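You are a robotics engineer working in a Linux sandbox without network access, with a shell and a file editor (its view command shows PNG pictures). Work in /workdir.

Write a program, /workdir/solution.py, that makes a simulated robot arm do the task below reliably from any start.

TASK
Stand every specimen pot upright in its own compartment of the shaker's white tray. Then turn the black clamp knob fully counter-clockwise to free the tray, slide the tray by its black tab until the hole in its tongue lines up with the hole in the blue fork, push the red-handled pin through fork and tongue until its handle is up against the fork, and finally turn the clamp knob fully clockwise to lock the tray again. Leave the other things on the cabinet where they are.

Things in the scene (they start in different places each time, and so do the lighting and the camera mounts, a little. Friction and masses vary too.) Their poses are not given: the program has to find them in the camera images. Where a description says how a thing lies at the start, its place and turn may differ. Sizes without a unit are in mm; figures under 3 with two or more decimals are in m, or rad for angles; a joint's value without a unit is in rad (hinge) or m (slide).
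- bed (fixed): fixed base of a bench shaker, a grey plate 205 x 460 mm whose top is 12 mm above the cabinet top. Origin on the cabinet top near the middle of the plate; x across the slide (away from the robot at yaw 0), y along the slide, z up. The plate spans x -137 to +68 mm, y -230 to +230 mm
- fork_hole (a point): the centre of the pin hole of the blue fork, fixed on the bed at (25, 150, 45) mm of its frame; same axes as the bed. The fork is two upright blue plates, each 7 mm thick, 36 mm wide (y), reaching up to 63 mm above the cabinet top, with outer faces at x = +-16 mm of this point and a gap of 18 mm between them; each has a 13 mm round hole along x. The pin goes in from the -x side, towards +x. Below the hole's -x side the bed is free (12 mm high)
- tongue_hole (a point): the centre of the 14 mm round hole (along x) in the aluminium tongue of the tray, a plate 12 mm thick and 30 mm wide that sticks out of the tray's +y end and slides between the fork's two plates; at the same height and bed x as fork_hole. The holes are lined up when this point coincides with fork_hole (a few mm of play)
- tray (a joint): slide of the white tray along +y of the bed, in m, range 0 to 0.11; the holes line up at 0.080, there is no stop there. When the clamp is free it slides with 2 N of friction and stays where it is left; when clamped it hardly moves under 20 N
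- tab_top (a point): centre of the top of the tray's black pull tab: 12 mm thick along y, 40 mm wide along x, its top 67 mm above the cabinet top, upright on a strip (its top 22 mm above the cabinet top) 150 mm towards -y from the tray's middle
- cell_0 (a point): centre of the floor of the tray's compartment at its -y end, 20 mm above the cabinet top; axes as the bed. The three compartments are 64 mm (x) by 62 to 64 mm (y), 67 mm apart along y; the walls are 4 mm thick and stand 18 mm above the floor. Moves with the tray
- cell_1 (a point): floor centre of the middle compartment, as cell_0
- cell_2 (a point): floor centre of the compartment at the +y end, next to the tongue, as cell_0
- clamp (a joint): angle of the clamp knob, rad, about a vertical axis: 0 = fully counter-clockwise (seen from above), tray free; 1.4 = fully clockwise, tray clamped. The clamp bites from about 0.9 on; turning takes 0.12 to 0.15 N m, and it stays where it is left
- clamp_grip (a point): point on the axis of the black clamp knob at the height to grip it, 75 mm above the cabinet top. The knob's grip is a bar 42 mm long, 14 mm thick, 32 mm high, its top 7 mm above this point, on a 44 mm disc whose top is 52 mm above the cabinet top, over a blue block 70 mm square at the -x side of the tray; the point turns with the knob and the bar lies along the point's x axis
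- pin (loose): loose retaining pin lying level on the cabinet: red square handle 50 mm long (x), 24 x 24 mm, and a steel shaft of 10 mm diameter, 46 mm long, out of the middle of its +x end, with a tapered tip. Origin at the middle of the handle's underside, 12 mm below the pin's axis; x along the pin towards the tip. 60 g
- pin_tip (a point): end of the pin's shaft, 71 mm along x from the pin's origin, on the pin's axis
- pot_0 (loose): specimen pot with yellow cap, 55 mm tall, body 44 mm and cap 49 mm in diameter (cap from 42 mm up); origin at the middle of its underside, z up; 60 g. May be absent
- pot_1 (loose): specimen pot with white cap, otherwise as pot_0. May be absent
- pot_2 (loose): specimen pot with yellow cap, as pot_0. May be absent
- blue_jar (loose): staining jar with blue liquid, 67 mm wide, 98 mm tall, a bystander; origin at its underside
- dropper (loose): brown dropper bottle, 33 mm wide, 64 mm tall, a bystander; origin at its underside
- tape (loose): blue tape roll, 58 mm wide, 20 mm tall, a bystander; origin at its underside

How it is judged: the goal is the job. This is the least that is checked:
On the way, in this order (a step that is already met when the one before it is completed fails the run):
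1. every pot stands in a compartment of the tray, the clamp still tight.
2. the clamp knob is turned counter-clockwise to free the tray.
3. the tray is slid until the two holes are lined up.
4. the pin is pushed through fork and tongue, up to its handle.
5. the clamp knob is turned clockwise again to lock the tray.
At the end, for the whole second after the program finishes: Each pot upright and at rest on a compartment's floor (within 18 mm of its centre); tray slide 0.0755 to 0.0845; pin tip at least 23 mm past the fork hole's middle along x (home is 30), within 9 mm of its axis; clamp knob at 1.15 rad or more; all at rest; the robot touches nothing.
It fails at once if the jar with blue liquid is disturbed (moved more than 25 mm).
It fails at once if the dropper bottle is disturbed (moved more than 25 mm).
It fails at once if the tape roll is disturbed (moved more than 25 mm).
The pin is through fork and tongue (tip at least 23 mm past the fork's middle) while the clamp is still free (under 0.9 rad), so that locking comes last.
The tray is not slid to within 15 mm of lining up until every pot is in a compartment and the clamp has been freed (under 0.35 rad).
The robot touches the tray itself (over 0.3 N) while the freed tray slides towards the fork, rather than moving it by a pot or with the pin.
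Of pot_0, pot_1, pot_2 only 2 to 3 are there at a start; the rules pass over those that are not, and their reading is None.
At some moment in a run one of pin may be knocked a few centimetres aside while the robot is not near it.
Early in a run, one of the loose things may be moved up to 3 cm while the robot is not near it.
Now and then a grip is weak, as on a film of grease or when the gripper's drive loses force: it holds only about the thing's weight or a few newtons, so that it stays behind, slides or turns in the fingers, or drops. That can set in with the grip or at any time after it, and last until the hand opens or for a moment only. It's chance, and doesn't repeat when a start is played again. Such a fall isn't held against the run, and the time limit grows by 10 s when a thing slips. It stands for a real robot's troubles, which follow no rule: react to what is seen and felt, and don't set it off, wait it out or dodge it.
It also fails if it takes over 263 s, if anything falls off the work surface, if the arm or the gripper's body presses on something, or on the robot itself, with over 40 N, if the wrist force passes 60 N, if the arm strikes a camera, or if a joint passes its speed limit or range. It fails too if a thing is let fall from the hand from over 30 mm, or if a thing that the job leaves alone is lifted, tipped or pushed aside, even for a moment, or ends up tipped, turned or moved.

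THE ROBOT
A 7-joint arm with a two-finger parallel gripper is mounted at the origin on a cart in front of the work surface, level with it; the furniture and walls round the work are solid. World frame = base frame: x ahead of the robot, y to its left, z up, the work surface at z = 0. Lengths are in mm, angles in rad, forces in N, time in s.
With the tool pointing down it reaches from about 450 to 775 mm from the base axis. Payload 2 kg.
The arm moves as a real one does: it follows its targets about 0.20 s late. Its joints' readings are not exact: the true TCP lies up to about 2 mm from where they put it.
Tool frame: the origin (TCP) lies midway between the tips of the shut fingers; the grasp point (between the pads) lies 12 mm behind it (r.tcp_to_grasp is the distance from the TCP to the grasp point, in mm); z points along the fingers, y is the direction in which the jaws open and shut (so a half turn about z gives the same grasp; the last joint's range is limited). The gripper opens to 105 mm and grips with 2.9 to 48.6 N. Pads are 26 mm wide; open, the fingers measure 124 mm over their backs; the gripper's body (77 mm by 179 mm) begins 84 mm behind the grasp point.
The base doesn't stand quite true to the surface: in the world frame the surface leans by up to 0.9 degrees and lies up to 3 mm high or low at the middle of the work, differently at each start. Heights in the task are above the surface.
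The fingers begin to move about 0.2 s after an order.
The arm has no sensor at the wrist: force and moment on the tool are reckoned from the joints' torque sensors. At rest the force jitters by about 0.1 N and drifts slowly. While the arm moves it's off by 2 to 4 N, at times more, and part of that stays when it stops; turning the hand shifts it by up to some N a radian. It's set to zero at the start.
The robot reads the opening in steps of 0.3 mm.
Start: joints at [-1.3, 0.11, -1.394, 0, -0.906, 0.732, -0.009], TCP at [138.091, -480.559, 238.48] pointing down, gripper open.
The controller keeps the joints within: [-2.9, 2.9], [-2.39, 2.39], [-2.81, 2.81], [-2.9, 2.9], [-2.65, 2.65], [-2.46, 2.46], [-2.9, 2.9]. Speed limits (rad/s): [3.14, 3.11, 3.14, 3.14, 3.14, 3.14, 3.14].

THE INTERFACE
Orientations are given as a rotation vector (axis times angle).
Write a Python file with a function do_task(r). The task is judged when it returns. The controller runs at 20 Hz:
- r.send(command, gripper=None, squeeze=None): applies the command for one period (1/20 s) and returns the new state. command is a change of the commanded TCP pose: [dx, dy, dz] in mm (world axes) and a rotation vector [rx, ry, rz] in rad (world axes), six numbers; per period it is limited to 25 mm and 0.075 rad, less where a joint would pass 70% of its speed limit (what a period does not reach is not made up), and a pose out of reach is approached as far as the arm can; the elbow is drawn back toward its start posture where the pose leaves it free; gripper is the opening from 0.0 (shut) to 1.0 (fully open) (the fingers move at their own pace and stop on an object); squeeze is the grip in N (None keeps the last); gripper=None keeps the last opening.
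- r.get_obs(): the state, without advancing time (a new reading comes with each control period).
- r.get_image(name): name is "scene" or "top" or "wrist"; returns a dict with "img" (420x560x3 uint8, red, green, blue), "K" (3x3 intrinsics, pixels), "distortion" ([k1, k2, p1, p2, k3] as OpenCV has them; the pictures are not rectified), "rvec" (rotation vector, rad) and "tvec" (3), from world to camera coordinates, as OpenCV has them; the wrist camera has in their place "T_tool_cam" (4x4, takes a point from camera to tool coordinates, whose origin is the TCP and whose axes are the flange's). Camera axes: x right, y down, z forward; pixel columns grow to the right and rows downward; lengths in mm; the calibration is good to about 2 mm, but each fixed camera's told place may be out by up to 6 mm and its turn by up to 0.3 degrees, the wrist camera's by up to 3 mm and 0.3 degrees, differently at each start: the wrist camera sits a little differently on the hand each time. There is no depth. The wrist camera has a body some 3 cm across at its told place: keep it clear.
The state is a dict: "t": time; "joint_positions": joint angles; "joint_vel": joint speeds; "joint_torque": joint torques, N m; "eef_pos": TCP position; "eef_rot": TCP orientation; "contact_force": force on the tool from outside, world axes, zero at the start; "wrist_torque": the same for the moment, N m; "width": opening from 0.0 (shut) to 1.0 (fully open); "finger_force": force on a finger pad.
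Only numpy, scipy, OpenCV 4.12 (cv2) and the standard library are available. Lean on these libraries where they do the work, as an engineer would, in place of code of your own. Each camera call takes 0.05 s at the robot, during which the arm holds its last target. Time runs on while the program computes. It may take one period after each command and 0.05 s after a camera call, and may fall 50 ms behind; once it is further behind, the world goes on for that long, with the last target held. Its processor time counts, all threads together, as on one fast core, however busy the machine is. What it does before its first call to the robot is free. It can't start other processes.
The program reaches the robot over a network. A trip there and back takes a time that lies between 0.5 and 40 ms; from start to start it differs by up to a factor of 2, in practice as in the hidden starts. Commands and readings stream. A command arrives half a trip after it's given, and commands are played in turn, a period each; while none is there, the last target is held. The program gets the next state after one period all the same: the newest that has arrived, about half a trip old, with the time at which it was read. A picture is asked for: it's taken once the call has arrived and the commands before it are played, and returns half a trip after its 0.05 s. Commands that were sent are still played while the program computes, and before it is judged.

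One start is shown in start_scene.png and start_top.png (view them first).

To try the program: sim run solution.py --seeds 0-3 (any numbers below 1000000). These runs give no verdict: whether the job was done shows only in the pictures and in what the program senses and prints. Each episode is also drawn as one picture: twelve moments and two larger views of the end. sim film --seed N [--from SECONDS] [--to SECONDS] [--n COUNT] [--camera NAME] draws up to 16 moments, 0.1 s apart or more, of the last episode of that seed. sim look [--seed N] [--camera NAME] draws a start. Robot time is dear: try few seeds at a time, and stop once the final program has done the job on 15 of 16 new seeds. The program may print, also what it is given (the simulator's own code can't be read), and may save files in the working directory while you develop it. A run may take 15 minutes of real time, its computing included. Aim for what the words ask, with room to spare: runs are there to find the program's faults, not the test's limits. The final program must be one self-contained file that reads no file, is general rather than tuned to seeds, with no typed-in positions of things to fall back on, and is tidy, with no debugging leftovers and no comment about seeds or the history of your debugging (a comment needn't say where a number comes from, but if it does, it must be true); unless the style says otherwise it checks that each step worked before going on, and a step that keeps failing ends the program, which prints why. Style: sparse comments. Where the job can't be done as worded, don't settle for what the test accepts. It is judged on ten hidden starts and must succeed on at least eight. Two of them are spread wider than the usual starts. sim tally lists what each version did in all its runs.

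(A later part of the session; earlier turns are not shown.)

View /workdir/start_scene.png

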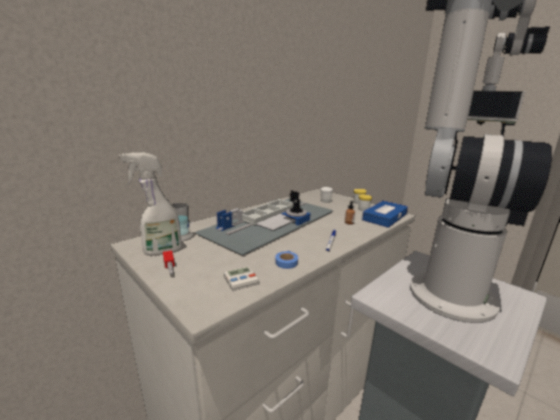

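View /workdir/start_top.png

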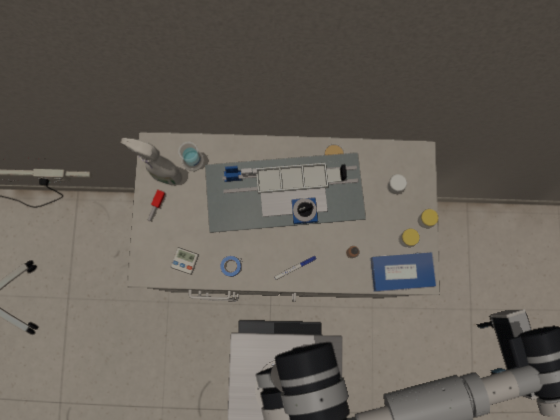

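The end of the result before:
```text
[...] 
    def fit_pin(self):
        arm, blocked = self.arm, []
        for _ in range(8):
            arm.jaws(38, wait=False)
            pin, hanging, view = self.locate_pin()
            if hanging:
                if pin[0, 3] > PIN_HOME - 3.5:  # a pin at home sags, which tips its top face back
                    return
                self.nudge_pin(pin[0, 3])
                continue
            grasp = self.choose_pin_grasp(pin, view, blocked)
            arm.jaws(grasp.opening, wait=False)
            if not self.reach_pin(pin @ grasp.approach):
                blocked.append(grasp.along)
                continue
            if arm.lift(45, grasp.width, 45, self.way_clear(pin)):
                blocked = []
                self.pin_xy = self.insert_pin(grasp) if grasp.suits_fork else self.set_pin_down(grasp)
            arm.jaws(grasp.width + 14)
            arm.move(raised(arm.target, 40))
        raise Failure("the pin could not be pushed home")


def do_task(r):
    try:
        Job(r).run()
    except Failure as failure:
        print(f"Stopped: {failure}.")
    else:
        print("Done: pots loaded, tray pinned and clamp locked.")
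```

```bash
cd /workdir && mkdir -p dev/old && mv dev/logs/*.pk dev/old/ 2>/dev/null; sim run dev/run.py --seeds 9,24,26 2>&1 | cut -c1-200
```

```text
seed 9: ran (122.64 s, 2.65 s of it while the program computed)
  peaks (forces smoothed over 0.04 s; joint_speed as a share of its limit): {'wrist_N': 15.15, 'joint_speed': 0.47}
  printed:
    label 474.4 8.0 shifts [ 0.   0.  -1.5  0.   1.5  0.   3.   3.   4.5  3. ] [-0.92  0.25 -0.92  0.25  2.43 -0.37  3.28  2.93  3.28  2.93]
    survey [ 0.81  2.24 -1.24] [-0.22  1.12  0.46] 35.77335378013677 [-1.61  0.57  1.64] [-0.11 -0.05 -0.15 -0.07 -0.04] [0.84 0.98 0.93 0.98 0.93]
    pot yellow [ -38.8  -332.37] [array([-0.76, -0.57])] 22.8
      pot grasp [-1.6  0. ] 15.0
      grip 47.3 20.0
      place [ 0.07 -0.18  0.48] 47.3 20.0
    pot yellow [-150.48 -356.52] [array([-1.07, -0.37])] 36.3
      pot grasp [-1.6  0. ] 15.0
      grip 47.6 20.0
      place [0.18 0.24 1.5 ] 47.6 20.0
    cell 0 [5.33 2.37] 24.7 0.38
    cell 1 [0.2  1.54] 24.2 0.98
    cell 2 [-0.22  0.61] 24.3 1.0
    clamp 1.368 53.7
      grip 13.9 20.0
      stop True [-99.15 -50.23  62.64   0.02  -0.    -0.  ] 14.2
    clamp 0.023 63.5
      grip 11.9 8.0
    slide [-0.12  0.07 80.2 ] 74.1
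    pin [-71.76 363.95] [-69.08 364.95   4.47   0.11] 0.0 76.3
      pin grasp (46, 0, 0, 0.25, 0) 20.0
      grip 9.1 45.0
      lower [ 0.11 -0.3   0.81] 9.1 45.0
    pin [-85. 170.] [-86.03 169.94   0.    11.32] 12.0 91.4
      pin grasp (3, 0, 0, 0, 0) 20.0
      grip 23.8 45.0
      lower [-0.   -0.16  0.72] 23.8 45.0
      aim [ 0.21 -0.  ] [ 0.21 -0.31] 1.0 [-14.06 149.98  46.2 ]
      push 0.39 23.8 45.0
    pin [-16. 150.] [-18.01 149.89   0.    27.23] 33.0 109.2
    clamp 0.02 111.2
      grip 13.9 20.0
      stop True [-100.    -50.16   62.6    -1.43   -0.      0.  ] 14.2
    clamp 1.4 121.2
    Done: pots loaded, tray pinned and clamp locked.
    dev/logs/63630.pk
seed 24: ran (136.76 s, 2.17 s of it while the program computed)
  peaks (forces smoothed over 0.04 s; joint_speed as a share of its limit): {'wrist_N': 18.75, 'joint_speed': 0.47}
  printed:
    label 230.4 27.4 shifts [ 0.   0.   0.   0.   1.5  6.  -4.5  7.5 -4.5  7.5] [ 0.07 -0.01  0.07 -0.02  1.32  5.89 -4.48  7.57 -4.48  7.57]
    survey [-2.46  4.4   0.28] [0.74 0.02 0.21] 28.106147732597904 [1.6  2.67 0.25] [-0.22  0.1  -0.08 -0.06 -0.02] [0.9  0.88 0.92 0.94 0.95]
    pot white [-108.67 -283.39] [array([ 0.83, -0.82])] 22.4
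      pot grasp [-2.6  0. ] 13.5
      grip 47.1 20.0
      place [ 0.14 -0.3   3.84] 46.8 20.0
    pot yellow [  69.19 -287.43] [array([ 0.8 , -2.15])] 35.6
      pot grasp [-1.8  0. ] 14.7
      grip 48.2 20.0
      place [ 0.11 -0.03 -0.45] 48.2 20.0
    pot yellow [   3.44 -328.14] [array([ 0.68, -1.99])] 48.3
      pot grasp [-1.6  0. ] 15.0
      grip 47.6 20.0
      place [0.27 0.27 0.2 ] 47.6 20.0
    cell 0 [-0.17  1.85] 24.4 1.0
    cell 1 [-0.66  2.08] 24.7 0.98
    cell 2 [-0.07 -0.29] 24.5 0.9
    clamp 1.325 64.0
      grip 13.9 20.0
      stop True [-99.12 -50.16  62.65   0.01  -0.    -0.  ] 14.2
    clamp 0.001 73.6
      grip 11.9 8.0
    slide [-0.03  0.09 80.1 ] 84.7
    pin [-65.46 361.05] [-63.93 361.91   4.6   -0.37] 0.0 86.8
      pin grasp (3, 0, 0, 0.25, 0) 20.0
      grip 23.8 45.0
      lower [ 0.05 -0.85  0.66] 23.8 45.0
    pin [-85. 170.] [-85.91 169.29   6.28   8.79] 12.0 102.4
      pin grasp (3, 0, 0, 0, 0) 20.0
      grip 23.8 45.0
      lower [ 0.16 -0.79  0.68] 23.8 45.0
      aim [ 0.26 -0.  ] [ 0.47 -0.29] 1.0 [-14.   149.77  46.19]
      push 0.38 23.8 45.0
    pin [-16. 150.] [-17.65 149.96  -0.01  27.93] 33.0 122.6
    clamp 0.028 124.5
      grip 13.9 20.0
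      stop True [-99.96 -50.09  62.61  -1.44  -0.     0.  ] 14.5
    clamp 1.401 135.4
    Done: pots loaded, tray pinned and clamp locked.
    dev/logs/35806.pk
seed 26: ran (88.95 s, 2.66 s of it while the program computed)
  peaks (forces smoothed over 0.04 s; joint_speed as a share of its limit): {'wrist_N': 45.53, 'joint_speed': 0.7}
  printed:
    label 93.7 34.4 shifts [ 0.   0.  -3.   0.  -3.  -1.5 -3.  -3.   0.  -3. ] [-1.56  0.01 -1.55  0.01 -2.96 -1.5  -1.56 -3.01 -1.56 -3.01]
    survey [-1.15 -1.06 -2.08] [-0.24  0.7   0.69] 40.64813805682818 [-0.39 -1.49  0.77] [ 0.06  0.16 -0.3  -0.07 -0.03] [0.85 0.95 0.89 0.97 0.92]
    pot yellow [   2.57 -298.89] [array([ 0.46, -0.78])] 23.0
      pot grasp [-1.6  0. ] 15.0
      grip 48.2 20.0
      place [ 0.09 -0.16  0.12] 48.2 20.0
    pot yellow [ -75.68 -340.2 ] [array([ 0.19, -0.94])] 36.4
      pot grasp [-1.6  0. ] 15.0
      grip 47.6 20.0
      place [ 0.09 -0.13  0.9 ] 47.6 20.0
    cell 0 [5.29 2.17] 24.8 0.31
    cell 1 [-0.73  0.23] 24.6 1.0
    cell 2 [-0.74 -0.31] 24.9 0.92
    clamp 1.312 53.0
      grip 13.9 19.9
      stop True [-99.53 -50.12  62.62   0.03  -0.    -0.  ] 14.2
    clamp 0.011 62.7
      grip 11.9 8.0
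    slide [-0.03  0.03 80.23] 73.1
    pin [-84.86 342.05] [-83.88 344.04   5.55  -1.03] 0.0 75.2
      pin grasp (-19, 0, 0, -0.75, 0) 0.4
      grip 23.5 45.0
    Stopped: the hand ran into something.
    dev/logs/31279.pk
seed 9 drawn, picture: /workdir/pics/film_71_9.png
seed 24 drawn, picture: /workdir/pics/film_71_24.png
seed 26 drawn, picture: /workdir/pics/film_71_26.png
3 run
```

```bash
cd /workdir && sim film --seed 26 --from 76 --to 88.9 --n 12 --camera scene; python3 dev/l.py dev/logs/31279.pk 76 89 4 | cut -c1-220; cat dev/l.py
```

```text
picture: /workdir/pics/part_0_26.png
76.14 [ 1.7   0.36 -0.02 -0.02] [386.36 351.19 135.12] [ 0.23  0.7  -0.84] [-0.1   0.24  0.02] 0.0 38.0
76.34 [ 2.54  0.53 -0.03 -0.02] [391.11 350.51 135.95] [-0.12  0.71 -0.44] [-0.03  0.15  0.15] 0.0 38.0
76.54 [ 3.05  0.64 -0.04 -0.03] [399.95 351.63 135.67] [ 0.62  1.57 -0.32] [0.   0.18 0.26] 0.0 38.0
76.74 [ 3.22  0.67 -0.04 -0.03] [411.04 353.08 135.72] [-0.35  0.56 -1.39] [-0.04  0.44  0.14] 0.0 38.0
76.94 [ 3.05  0.64 -0.04 -0.03] [424.16 356.65 138.38] [-0.31  0.48  0.58] [0.08 0.19 0.11] 0.0 38.0
77.14 [ 2.54  0.53 -0.03 -0.02] [435.25 359.29 134.36] [-0.06  0.97 -0.93] [0.12 0.51 0.17] 0.0 38.0
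77.34 [ 1.7   0.36 -0.02 -0.02] [446.22 362.35 134.18] [ 0.19  1.12 -0.53] [0.16 0.48 0.21] 0.0 38.0
77.54 [ 0.53  0.11 -0.01 -0.01] [454.31 364.59 133.83] [ 0.56  0.26 -0.35] [0.28 0.47 0.03] 0.0 38.0
77.74 [-0.06 -0.02 -4.81  0.  ] [459.01 365.15 133.4 ] [-0.04  0.23 -1.18] [0.31 0.64 0.03] 0.0 38.0
77.94 [-0.1  -0.04 -8.51  0.  ] [460.43 362.99 124.09] [0.05 0.17 0.65] [0.18 0.39 0.11] 0.0 38.0
78.14 [-0.09 -0.04 -7.28  0.  ] [460.7  364.32  94.14] [ 1.2  -0.53  1.12] [ 0.33  0.28 -0.06] 0.0 38.0
78.34 [-0.01 -0.01 -1.11  0.  ] [459.64 363.57  62.63] [ 0.53  0.38 -0.64] [0.29 0.5  0.08] 0.0 38.0
78.54 [0. 0. 0. 0.] [459.36 363.64  48.81] [ 1.74  1.08 -0.42] [0.22 0.58 0.24] 0.0 38.0
78.74 [0. 0. 0. 0.] [459.65 364.31  47.32] [1.19 0.38 0.07] [0.27 0.46 0.11] 0.0 38.0
78.94 [0. 0. 0. 0.] [459.61 364.29  46.72] [0.85 0.61 0.58] [0.23 0.35 0.14] 0.0 38.0
79.14 [-0.02 -0.01 -1.5  -0.  ] [459.54 364.32  45.4 ] [ 0.69  0.51 -0.01] [0.26 0.47 0.11] 0.0 38.0
79.34 [-0.02 -0.01 -1.5   0.  ] [459.42 363.91  40.03] [ 1.96  1.01 -0.14] [0.22 0.59 0.24] 0.0 38.0
79.54 [-0.02 -0.01 -1.5  -0.  ] [459.3  363.98  34.15] [0.58 1.   0.01] [0.22 0.45 0.2 ] 0.0 38.0
79.74 [-0.02 -0.01 -1.5   0.  ] [459.19 364.05  28.19] [-0.03  0.6   0.21] [0.24 0.34 0.12] 0.0 38.0
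79.94 [-0.02 -0.01 -1.5  -0.  ] [459.23 363.94  22.22] [0.38 1.27 1.2 ] [0.17 0.2  0.24] 0.0 38.0
80.14 [-0.01 -0.   -0.5   0.  ] [459.56 363.38  16.23] [0.53 0.27 0.59] [0.27 0.34 0.06] 0.0 38.0
80.34 [0. 0. 0. 0.] [459.44 363.2   12.06] [1.7  0.35 0.64] [0.25 0.4  0.1 ] 0.0 38.0
80.54 [0. 0. 0. 0.] [459.52 363.33  11.54] [1.43 0.53 0.62] [0.24 0.38 0.12] 0.0 38.0
80.74 [0. 0. 0. 0.] [459.53 363.42  11.34] [1.12 0.52 0.31] [0.25 0.43 0.13] 0.0 35.2
80.94 [0. 0. 0. 0.] [459.54 363.46  11.28] [0.86 0.45 0.97] [0.24 0.35 0.09] 45.0 23.5
81.14 [-0.74 -0.8   0.15  0.  ] [459.57 363.5   11.26] [ 0.88 -0.17  2.17] [ 0.    0.31 -0.02] 45.0 23.5
81.34 [-0.61 -0.65  0.12  0.  ] [460.13 362.1   11.23] [ 1.05  3.53 10.95] [-0.32 -0.66  0.48] 45.0 23.5
81.54 [0.03 0.01 2.87 0.  ] [458.39 358.22  11.25] [1.12 1.78 8.09] [-0.06 -0.55  0.26] 45.0 23.5
81.74 [0.07 0.03 6.12 0.  ] [457.48 355.63  16.14] [ 1.12  0.41 -2.37] [0.38 0.84 0.11] 45.0 23.5
81.94 [0.03 0.01 2.87 0.  ] [454.95 354.54  36.46] [-0.18 -0.19 -1.58] [ 0.39  0.66 -0.02] 45.0 23.5
82.14 [0.04 0.02 3.44 0.  ] [454.85 357.28  53.9 ] [ 1.74 -0.09 -1.82] [0.42 0.9  0.01] 45.0 23.5
82.34 [0.04 0.02 3.44 0.  ] [454.49 357.16  64.86] [ 0.6  -0.14 -0.66] [ 0.4   0.5  -0.03] 45.0 23.5
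82.54 [ 0.09 -0.64  0.    0.01] [455.04 358.17  79.  ] [ 1.26 -0.01 -0.87] [0.37 0.66 0.02] 45.0 23.5
82.74 [ 0.29 -2.16  0.01  0.02] [454.49 358.09  84.07] [ 1.23  0.97 -1.04] [0.37 0.67 0.12] 45.0 23.5
82.94 [ 0.46 -3.41  0.01  0.04] [454.52 348.56  83.59] [ 1.14  1.45 -0.92] [0.23 0.65 0.27] 45.0 23.5
83.14 [ 0.59 -4.4   0.01  0.05] [455.33 339.43  84.32] [ 1.96  2.16 -1.33] [0.11 0.87 0.32] 45.0 23.5
83.34 [ 0.69 -5.13  0.02  0.06] [457.9  324.89  85.03] [ 0.97  1.29 -1.19] [0.04 0.78 0.16] 45.0 23.5
83.54 [ 0.75 -5.59  0.02  0.06] [461.72 305.66  85.17] [ 0.95  1.78 -0.03] [-0.06  0.6   0.17] 45.0 23.5
83.74 [ 0.78 -5.79  0.02  0.07] [464.61 283.27  84.12] [ 0.61  1.43 -0.77] [-0.32  0.65  0.18] 45.0 23.5
83.94 [ 0.77 -5.72  0.02  0.06] [462.81 267.29  79.34] [-0.1   1.82 -0.43] [-0.35  0.52  0.25] 45.0 23.5
84.14 [ 0.72 -5.39  0.02  0.06] [459.16 252.    72.15] [ 0.78  1.6  -1.2 ] [-0.49  0.63  0.08] 45.0 23.5
84.34 [ 0.64 -4.8   0.02  0.05] [452.93 240.41  63.02] [ 1.49  1.53 -0.62] [-0.37  0.62 -0.09] 45.0 23.5
84.54 [ 0.53 -3.94  0.01  0.04] [449.5  233.15  57.32] [ 1.49  2.16 -1.28] [-0.53  0.67 -0.07] 45.0 23.5
84.74 [ 0.38 -2.82  0.01  0.03] [446.   224.99  52.67] [-0.05  1.83 -0.84] [-0.44  0.48  0.12] 45.0 23.5
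84.94 [ 0.19 -1.43  0.    0.02] [448.92 214.66  54.84] [-0.97  0.95 -0.17] [-0.35  0.3   0.26] 45.0 23.5
85.14 [-0.01 -0.   -0.93 -0.  ] [449.15 207.29  54.53] [ 1.06  2.45 -0.62] [-0.58  0.47 -0.07] 45.0 23.5
85.34 [-0.06 -0.03 -5.24  0.  ] [451.53 205.45  53.22] [0.27 1.53 0.02] [-0.41  0.4  -0.02] 45.0 23.5
85.54 [-0.05 -0.02 -3.8   0.  ] [454.44 205.16  40.05] [-0.64  1.47 -0.8 ] [-0.55  0.35  0.17] 45.0 23.5
85.74 [0. 0. 0. 0.] [454.92 205.72  24.91] [-1.71  0.07 13.32] [ 0.94 -0.79  0.07] 45.0 23.5
85.94 [0. 0. 0. 0.] [457.52 206.5   23.75] [-7.15 -1.54 27.25] [ 1.99 -1.34  0.63] 45.1 23.5
86.14 [0. 0. 0. 0.] [457.91 206.55  23.71] [-9.03 -1.58 34.17] [ 2.65 -1.59  0.82] 45.2 23.5
86.34 [0. 0. 0. 0.] [458.09 206.52  23.69] [-10.4   -0.13  39.99] [ 3.3  -1.94  1.07] 45.1 23.5
86.54 [0. 0. 0. 0.] [458.26 206.45  23.66] [-9.98  0.78 44.2 ] [ 4.   -2.21  1.1 ] 45.1 23.5
86.74 [0. 0. 0. 0.] [458.74 206.29  23.66] [-8.03  2.95 42.32] [ 3.98 -2.37  1.09] 45.1 23.5
86.94 [0. 0. 0. 0.] [458.73 206.29  23.66] [-8.06  2.86 42.31] [ 3.97 -2.36  1.08] 45.1 23.5
87.14 [0. 0. 0. 0.] [458.74 206.29  23.66] [-8.32  2.71 42.57] [ 3.94 -2.34  1.08] 45.1 23.5
87.34 [ 0.92 -2.11  0.79  0.03] [458.79 206.17  23.74] [ 3.19  6.99 27.93] [ 3.34 -2.75  0.1 ] 45.1 23.5
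87.54 [ 1.52 -3.48  1.3   0.05] [458.44 201.76  23.93] [ 1.92  6.99 15.87] [ 1.93 -1.4   0.12] 45.1 23.5
import pickle,sys,numpy as np
np.set_printoptions(precision=2,suppress=True,linewidth=180)
rec,log=pickle.load(open(sys.argv[1],'rb'))
k=int(sys.argv[4]) if len(sys.argv)>4 else 1
for o in log[::k]:
    if float(sys.argv[2])<o['t']<float(sys.argv[3]): print(round(o['t'],2),o['cmd'][[0,1,2,5]],o['eef_pos'],o['contact_force'],o['wrist_torque'],round(o['finger_force'],1),round(o['width']*105,1))
```

View /workdir/pics/part_0_26.png

```bash
cd /workdir && python3 - <<'E'
import pickle,numpy as np
np.set_printoptions(precision=2,suppress=True,linewidth=180)
rec,log=pickle.load(open('dev/logs/31279.pk','rb'))
print(log[0].keys())
for o in log[::4]:
    if 74<o['t']<89: print(round(o['t'],2),o['joint_positions'],o['eef_pos'],o['eef_rot'])
E
```

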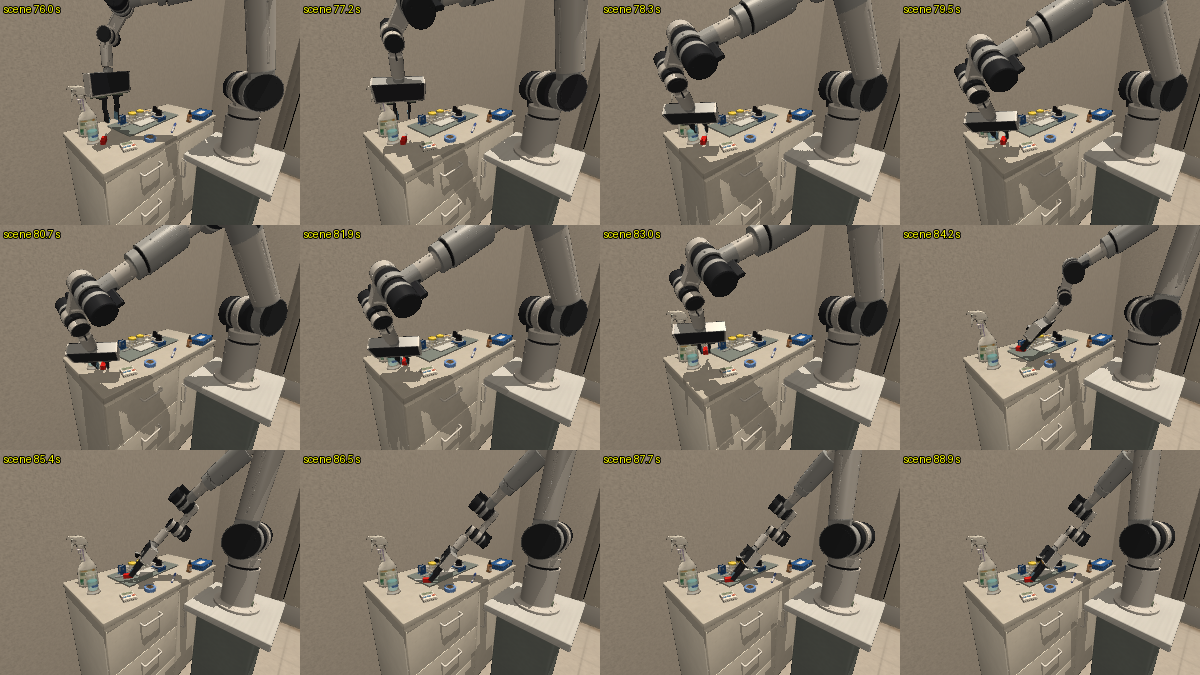

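```text
dict_keys(['t', 'joint_positions', 'joint_vel', 'joint_torque', 'eef_pos', 'eef_rot', 'contact_force', 'wrist_torque', 'finger_force', 'width', 'cmd'])
74.03 [ 0.49  0.2  -1.59 -0.   -0.82  0.55  0.43] [440.52 241.25 113.57] [ 0.1  -3.13  0.01]
74.23 [ 0.6   0.2  -1.58  0.   -0.82  0.56  0.54] [413.61 290.79 116.73] [ 0.1  -3.13  0.01]
74.43 [ 0.69  0.22 -1.55  0.   -0.82  0.57  0.62] [392.86 327.98 118.52] [ 0.1  -3.13  0.01]
74.63 [ 0.72  0.23 -1.54  0.   -0.81  0.58  0.65] [385.84 344.33 119.24] [ 0.1  -3.13  0.01]
74.83 [ 0.72  0.24 -1.53  0.   -0.81  0.58  0.66] [385.79 346.84 119.1 ] [ 0.1  -3.13  0.01]
75.03 [ 0.72  0.24 -1.53  0.   -0.81  0.58  0.66] [385.84 347.61 119.14] [ 0.1  -3.13  0.01]
75.54 [ 0.72  0.24 -1.53  0.   -0.81  0.58  0.66] [385.68 348.16 119.16] [ 0.1  -3.13  0.01]
75.74 [ 0.72  0.24 -1.53  0.   -0.81  0.58  0.66] [385.93 348.42 120.71] [ 0.1  -3.13  0.01]
75.94 [ 0.72  0.23 -1.51  0.   -0.81  0.6   0.66] [386.45 348.86 128.22] [ 0.1  -3.13  0.01]
76.14 [ 0.73  0.22 -1.51  0.   -0.82  0.6   0.68] [386.36 351.19 135.12] [ 0.07 -3.14 -0.  ]
76.34 [ 0.75  0.2  -1.54 -0.04 -0.81  0.56  0.77] [391.11 350.51 135.95] [ 0.01  3.09 -0.01]
76.54 [ 0.8   0.17 -1.58 -0.12 -0.79  0.52  0.92] [399.95 351.63 135.67] [ 0.14  3.   -0.02]
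76.74 [ 0.87  0.16 -1.61 -0.24 -0.78  0.49  1.14] [411.04 353.08 135.72] [ 0.3   2.88 -0.06]
76.94 [ 0.96  0.19 -1.62 -0.39 -0.77  0.48  1.39] [424.16 356.65 138.38] [ 0.45  2.73 -0.1 ]
77.14 [ 1.03  0.25 -1.6  -0.52 -0.77  0.51  1.62] [435.25 359.29 134.36] [ 0.58  2.59 -0.16]
77.34 [ 1.09  0.34 -1.55 -0.62 -0.79  0.57  1.8 ] [446.22 362.35 134.18] [ 0.68  2.46 -0.23]
77.54 [ 1.12  0.42 -1.49 -0.68 -0.8   0.62  1.91] [454.31 364.59 133.83] [ 0.75  2.36 -0.28]
77.74 [ 1.13  0.46 -1.46 -0.71 -0.81  0.65  1.96] [459.01 365.15 133.4 ] [ 0.79  2.3  -0.31]
77.94 [ 1.13  0.49 -1.45 -0.72 -0.81  0.65  1.98] [460.43 362.99 124.09] [ 0.8   2.29 -0.33]
78.14 [ 1.13  0.53 -1.47 -0.73 -0.79  0.63  2.02] [460.7  364.32  94.14] [ 0.8   2.29 -0.32]
78.34 [ 1.13  0.57 -1.49 -0.74 -0.77  0.6   2.06] [459.64 363.57  62.63] [ 0.79  2.29 -0.33]
78.54 [ 1.13  0.59 -1.5  -0.74 -0.76  0.59  2.08] [459.36 363.64  48.81] [ 0.79  2.29 -0.33]
78.74 [ 1.13  0.59 -1.5  -0.74 -0.75  0.59  2.08] [459.65 364.31  47.32] [ 0.79  2.29 -0.32]
78.94 [ 1.13  0.59 -1.5  -0.74 -0.76  0.59  2.08] [459.61 364.29  46.72] [ 0.79  2.29 -0.32]
79.14 [ 1.13  0.59 -1.5  -0.74 -0.76  0.59  2.08] [459.54 364.32  45.4 ] [ 0.79  2.29 -0.32]
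79.34 [ 1.13  0.6  -1.5  -0.74 -0.75  0.58  2.09] [459.42 363.91  40.03] [ 0.79  2.29 -0.32]
79.54 [ 1.13  0.61 -1.51 -0.75 -0.75  0.58  2.1 ] [459.3  363.98  34.15] [ 0.79  2.29 -0.32]
79.74 [ 1.13  0.62 -1.51 -0.75 -0.74  0.57  2.11] [459.19 364.05  28.19] [ 0.79  2.29 -0.32]
79.94 [ 1.13  0.63 -1.51 -0.75 -0.74  0.57  2.11] [459.23 363.94  22.22] [ 0.79  2.29 -0.32]
80.14 [ 1.13  0.64 -1.51 -0.75 -0.74  0.56  2.12] [459.56 363.38  16.23] [ 0.79  2.29 -0.32]
80.34 [ 1.13  0.65 -1.51 -0.75 -0.74  0.56  2.13] [459.44 363.2   12.06] [ 0.79  2.29 -0.33]
80.54 [ 1.13  0.65 -1.51 -0.75 -0.74  0.56  2.13] [459.52 363.33  11.54] [ 0.79  2.29 -0.32]
80.74 [ 1.13  0.65 -1.51 -0.75 -0.74  0.56  2.13] [459.53 363.42  11.34] [ 0.79  2.29 -0.32]
80.94 [ 1.13  0.65 -1.51 -0.75 -0.74  0.56  2.13] [459.54 363.46  11.28] [ 0.79  2.29 -0.32]
81.14 [ 1.13  0.65 -1.51 -0.75 -0.74  0.56  2.13] [459.57 363.5   11.26] [ 0.79  2.29 -0.32]
81.34 [ 1.13  0.65 -1.52 -0.76 -0.74  0.56  2.13] [460.13 362.1   11.23] [ 0.79  2.29 -0.32]
81.54 [ 1.13  0.64 -1.53 -0.76 -0.74  0.55  2.13] [458.39 358.22  11.25] [ 0.79  2.29 -0.32]
81.74 [ 1.13  0.63 -1.53 -0.76 -0.75  0.55  2.13] [457.48 355.63  16.14] [ 0.79  2.29 -0.33]
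81.94 [ 1.13  0.59 -1.53 -0.75 -0.76  0.57  2.1 ] [454.95 354.54  36.46] [ 0.79  2.29 -0.33]
82.14 [ 1.14  0.56 -1.52 -0.74 -0.77  0.58  2.08] [454.85 357.28  53.9 ] [ 0.79  2.29 -0.32]
82.34 [ 1.14  0.55 -1.52 -0.74 -0.78  0.59  2.07] [454.49 357.16  64.86] [ 0.79  2.29 -0.33]
82.54 [ 1.14  0.53 -1.51 -0.73 -0.79  0.6   2.05] [455.04 358.17  79.  ] [ 0.79  2.29 -0.32]
82.74 [ 1.14  0.51 -1.52 -0.73 -0.79  0.59  2.04] [454.49 358.09  84.07] [ 0.78  2.3  -0.31]
82.94 [ 1.14  0.46 -1.6  -0.76 -0.79  0.54  2.  ] [454.52 348.56  83.59] [ 0.69  2.32 -0.29]
83.14 [ 1.14  0.36 -1.74 -0.81 -0.77  0.44  1.95] [455.33 339.43  84.32] [ 0.53  2.35 -0.22]
83.34 [ 1.12  0.23 -1.91 -0.88 -0.73  0.31  1.86] [457.9  324.89  85.03] [ 0.31  2.38 -0.13]
83.54 [ 1.05  0.07 -2.1  -0.95 -0.69  0.14  1.71] [461.72 305.66  85.17] [ 0.05  2.4  -0.03]
83.74 [ 0.91 -0.08 -2.25 -0.94 -0.65 -0.06  1.41] [464.61 283.27  84.12] [-0.24  2.4   0.08]
83.94 [ 0.77 -0.14 -2.28 -0.73 -0.69 -0.27  1.01] [462.81 267.29  79.34] [-0.43  2.39  0.15]
84.14 [ 0.65 -0.14 -2.25 -0.43 -0.79 -0.42  0.57] [459.16 252.    72.15] [-0.52  2.39  0.18]
84.34 [ 0.52 -0.13 -2.23 -0.11 -0.85 -0.48  0.13] [452.93 240.41  63.02] [-0.59  2.4   0.19]
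84.54 [ 0.39 -0.13 -2.24  0.2  -0.86 -0.46 -0.31] [449.5  233.15  57.32] [-0.66  2.41  0.21]
84.74 [ 0.24 -0.15 -2.26  0.48 -0.82 -0.36 -0.75] [446.   224.99  52.67] [-0.76  2.4   0.24]
84.94 [ 0.1  -0.15 -2.28  0.68 -0.78 -0.21 -1.12] [448.92 214.66  54.84] [-0.89  2.36  0.28]
85.14 [ 0.03 -0.13 -2.28  0.76 -0.76 -0.11 -1.32] [449.15 207.29  54.53] [-0.98  2.33  0.32]
85.34 [ 0.   -0.12 -2.28  0.79 -0.74 -0.08 -1.39] [451.53 205.45  53.22] [-1.02  2.31  0.33]
85.54 [-0.   -0.08 -2.29  0.85 -0.7  -0.07 -1.47] [454.44 205.16  40.05] [-1.02  2.3   0.33]
85.74 [-0.   -0.05 -2.31  0.91 -0.66 -0.06 -1.54] [454.92 205.72  24.91] [-1.02  2.3   0.33]
85.94 [-0.   -0.04 -2.32  0.94 -0.64 -0.05 -1.56] [457.52 206.5   23.75] [-1.01  2.3   0.33]
86.14 [-0.   -0.04 -2.32  0.94 -0.63 -0.04 -1.57] [457.91 206.55  23.71] [-1.01  2.3   0.34]
86.34 [-0.   -0.04 -2.32  0.94 -0.62 -0.03 -1.57] [458.09 206.52  23.69] [-1.01  2.3   0.34]
86.54 [-0.   -0.04 -2.32  0.94 -0.62 -0.03 -1.57] [458.26 206.45  23.66] [-1.01  2.3   0.34]
86.74 [-0.   -0.04 -2.32  0.94 -0.61 -0.02 -1.57] [458.74 206.29  23.66] [-1.01  2.3   0.34]
86.94 [-0.   -0.04 -2.32  0.94 -0.61 -0.02 -1.56] [458.73 206.29  23.66] [-1.01  2.3   0.34]
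87.14 [-0.   -0.04 -2.32  0.94 -0.6  -0.01 -1.56] [458.74 206.29  23.66] [-1.01  2.3   0.34]
87.34 [-0.   -0.04 -2.32  0.94 -0.59 -0.   -1.57] [458.79 206.17  23.74] [-1.02  2.29  0.34]
87.54 [-0.05 -0.01 -2.29  0.95 -0.6   0.08 -1.69] [458.44 201.76  23.93] [-1.12  2.25  0.38]
```

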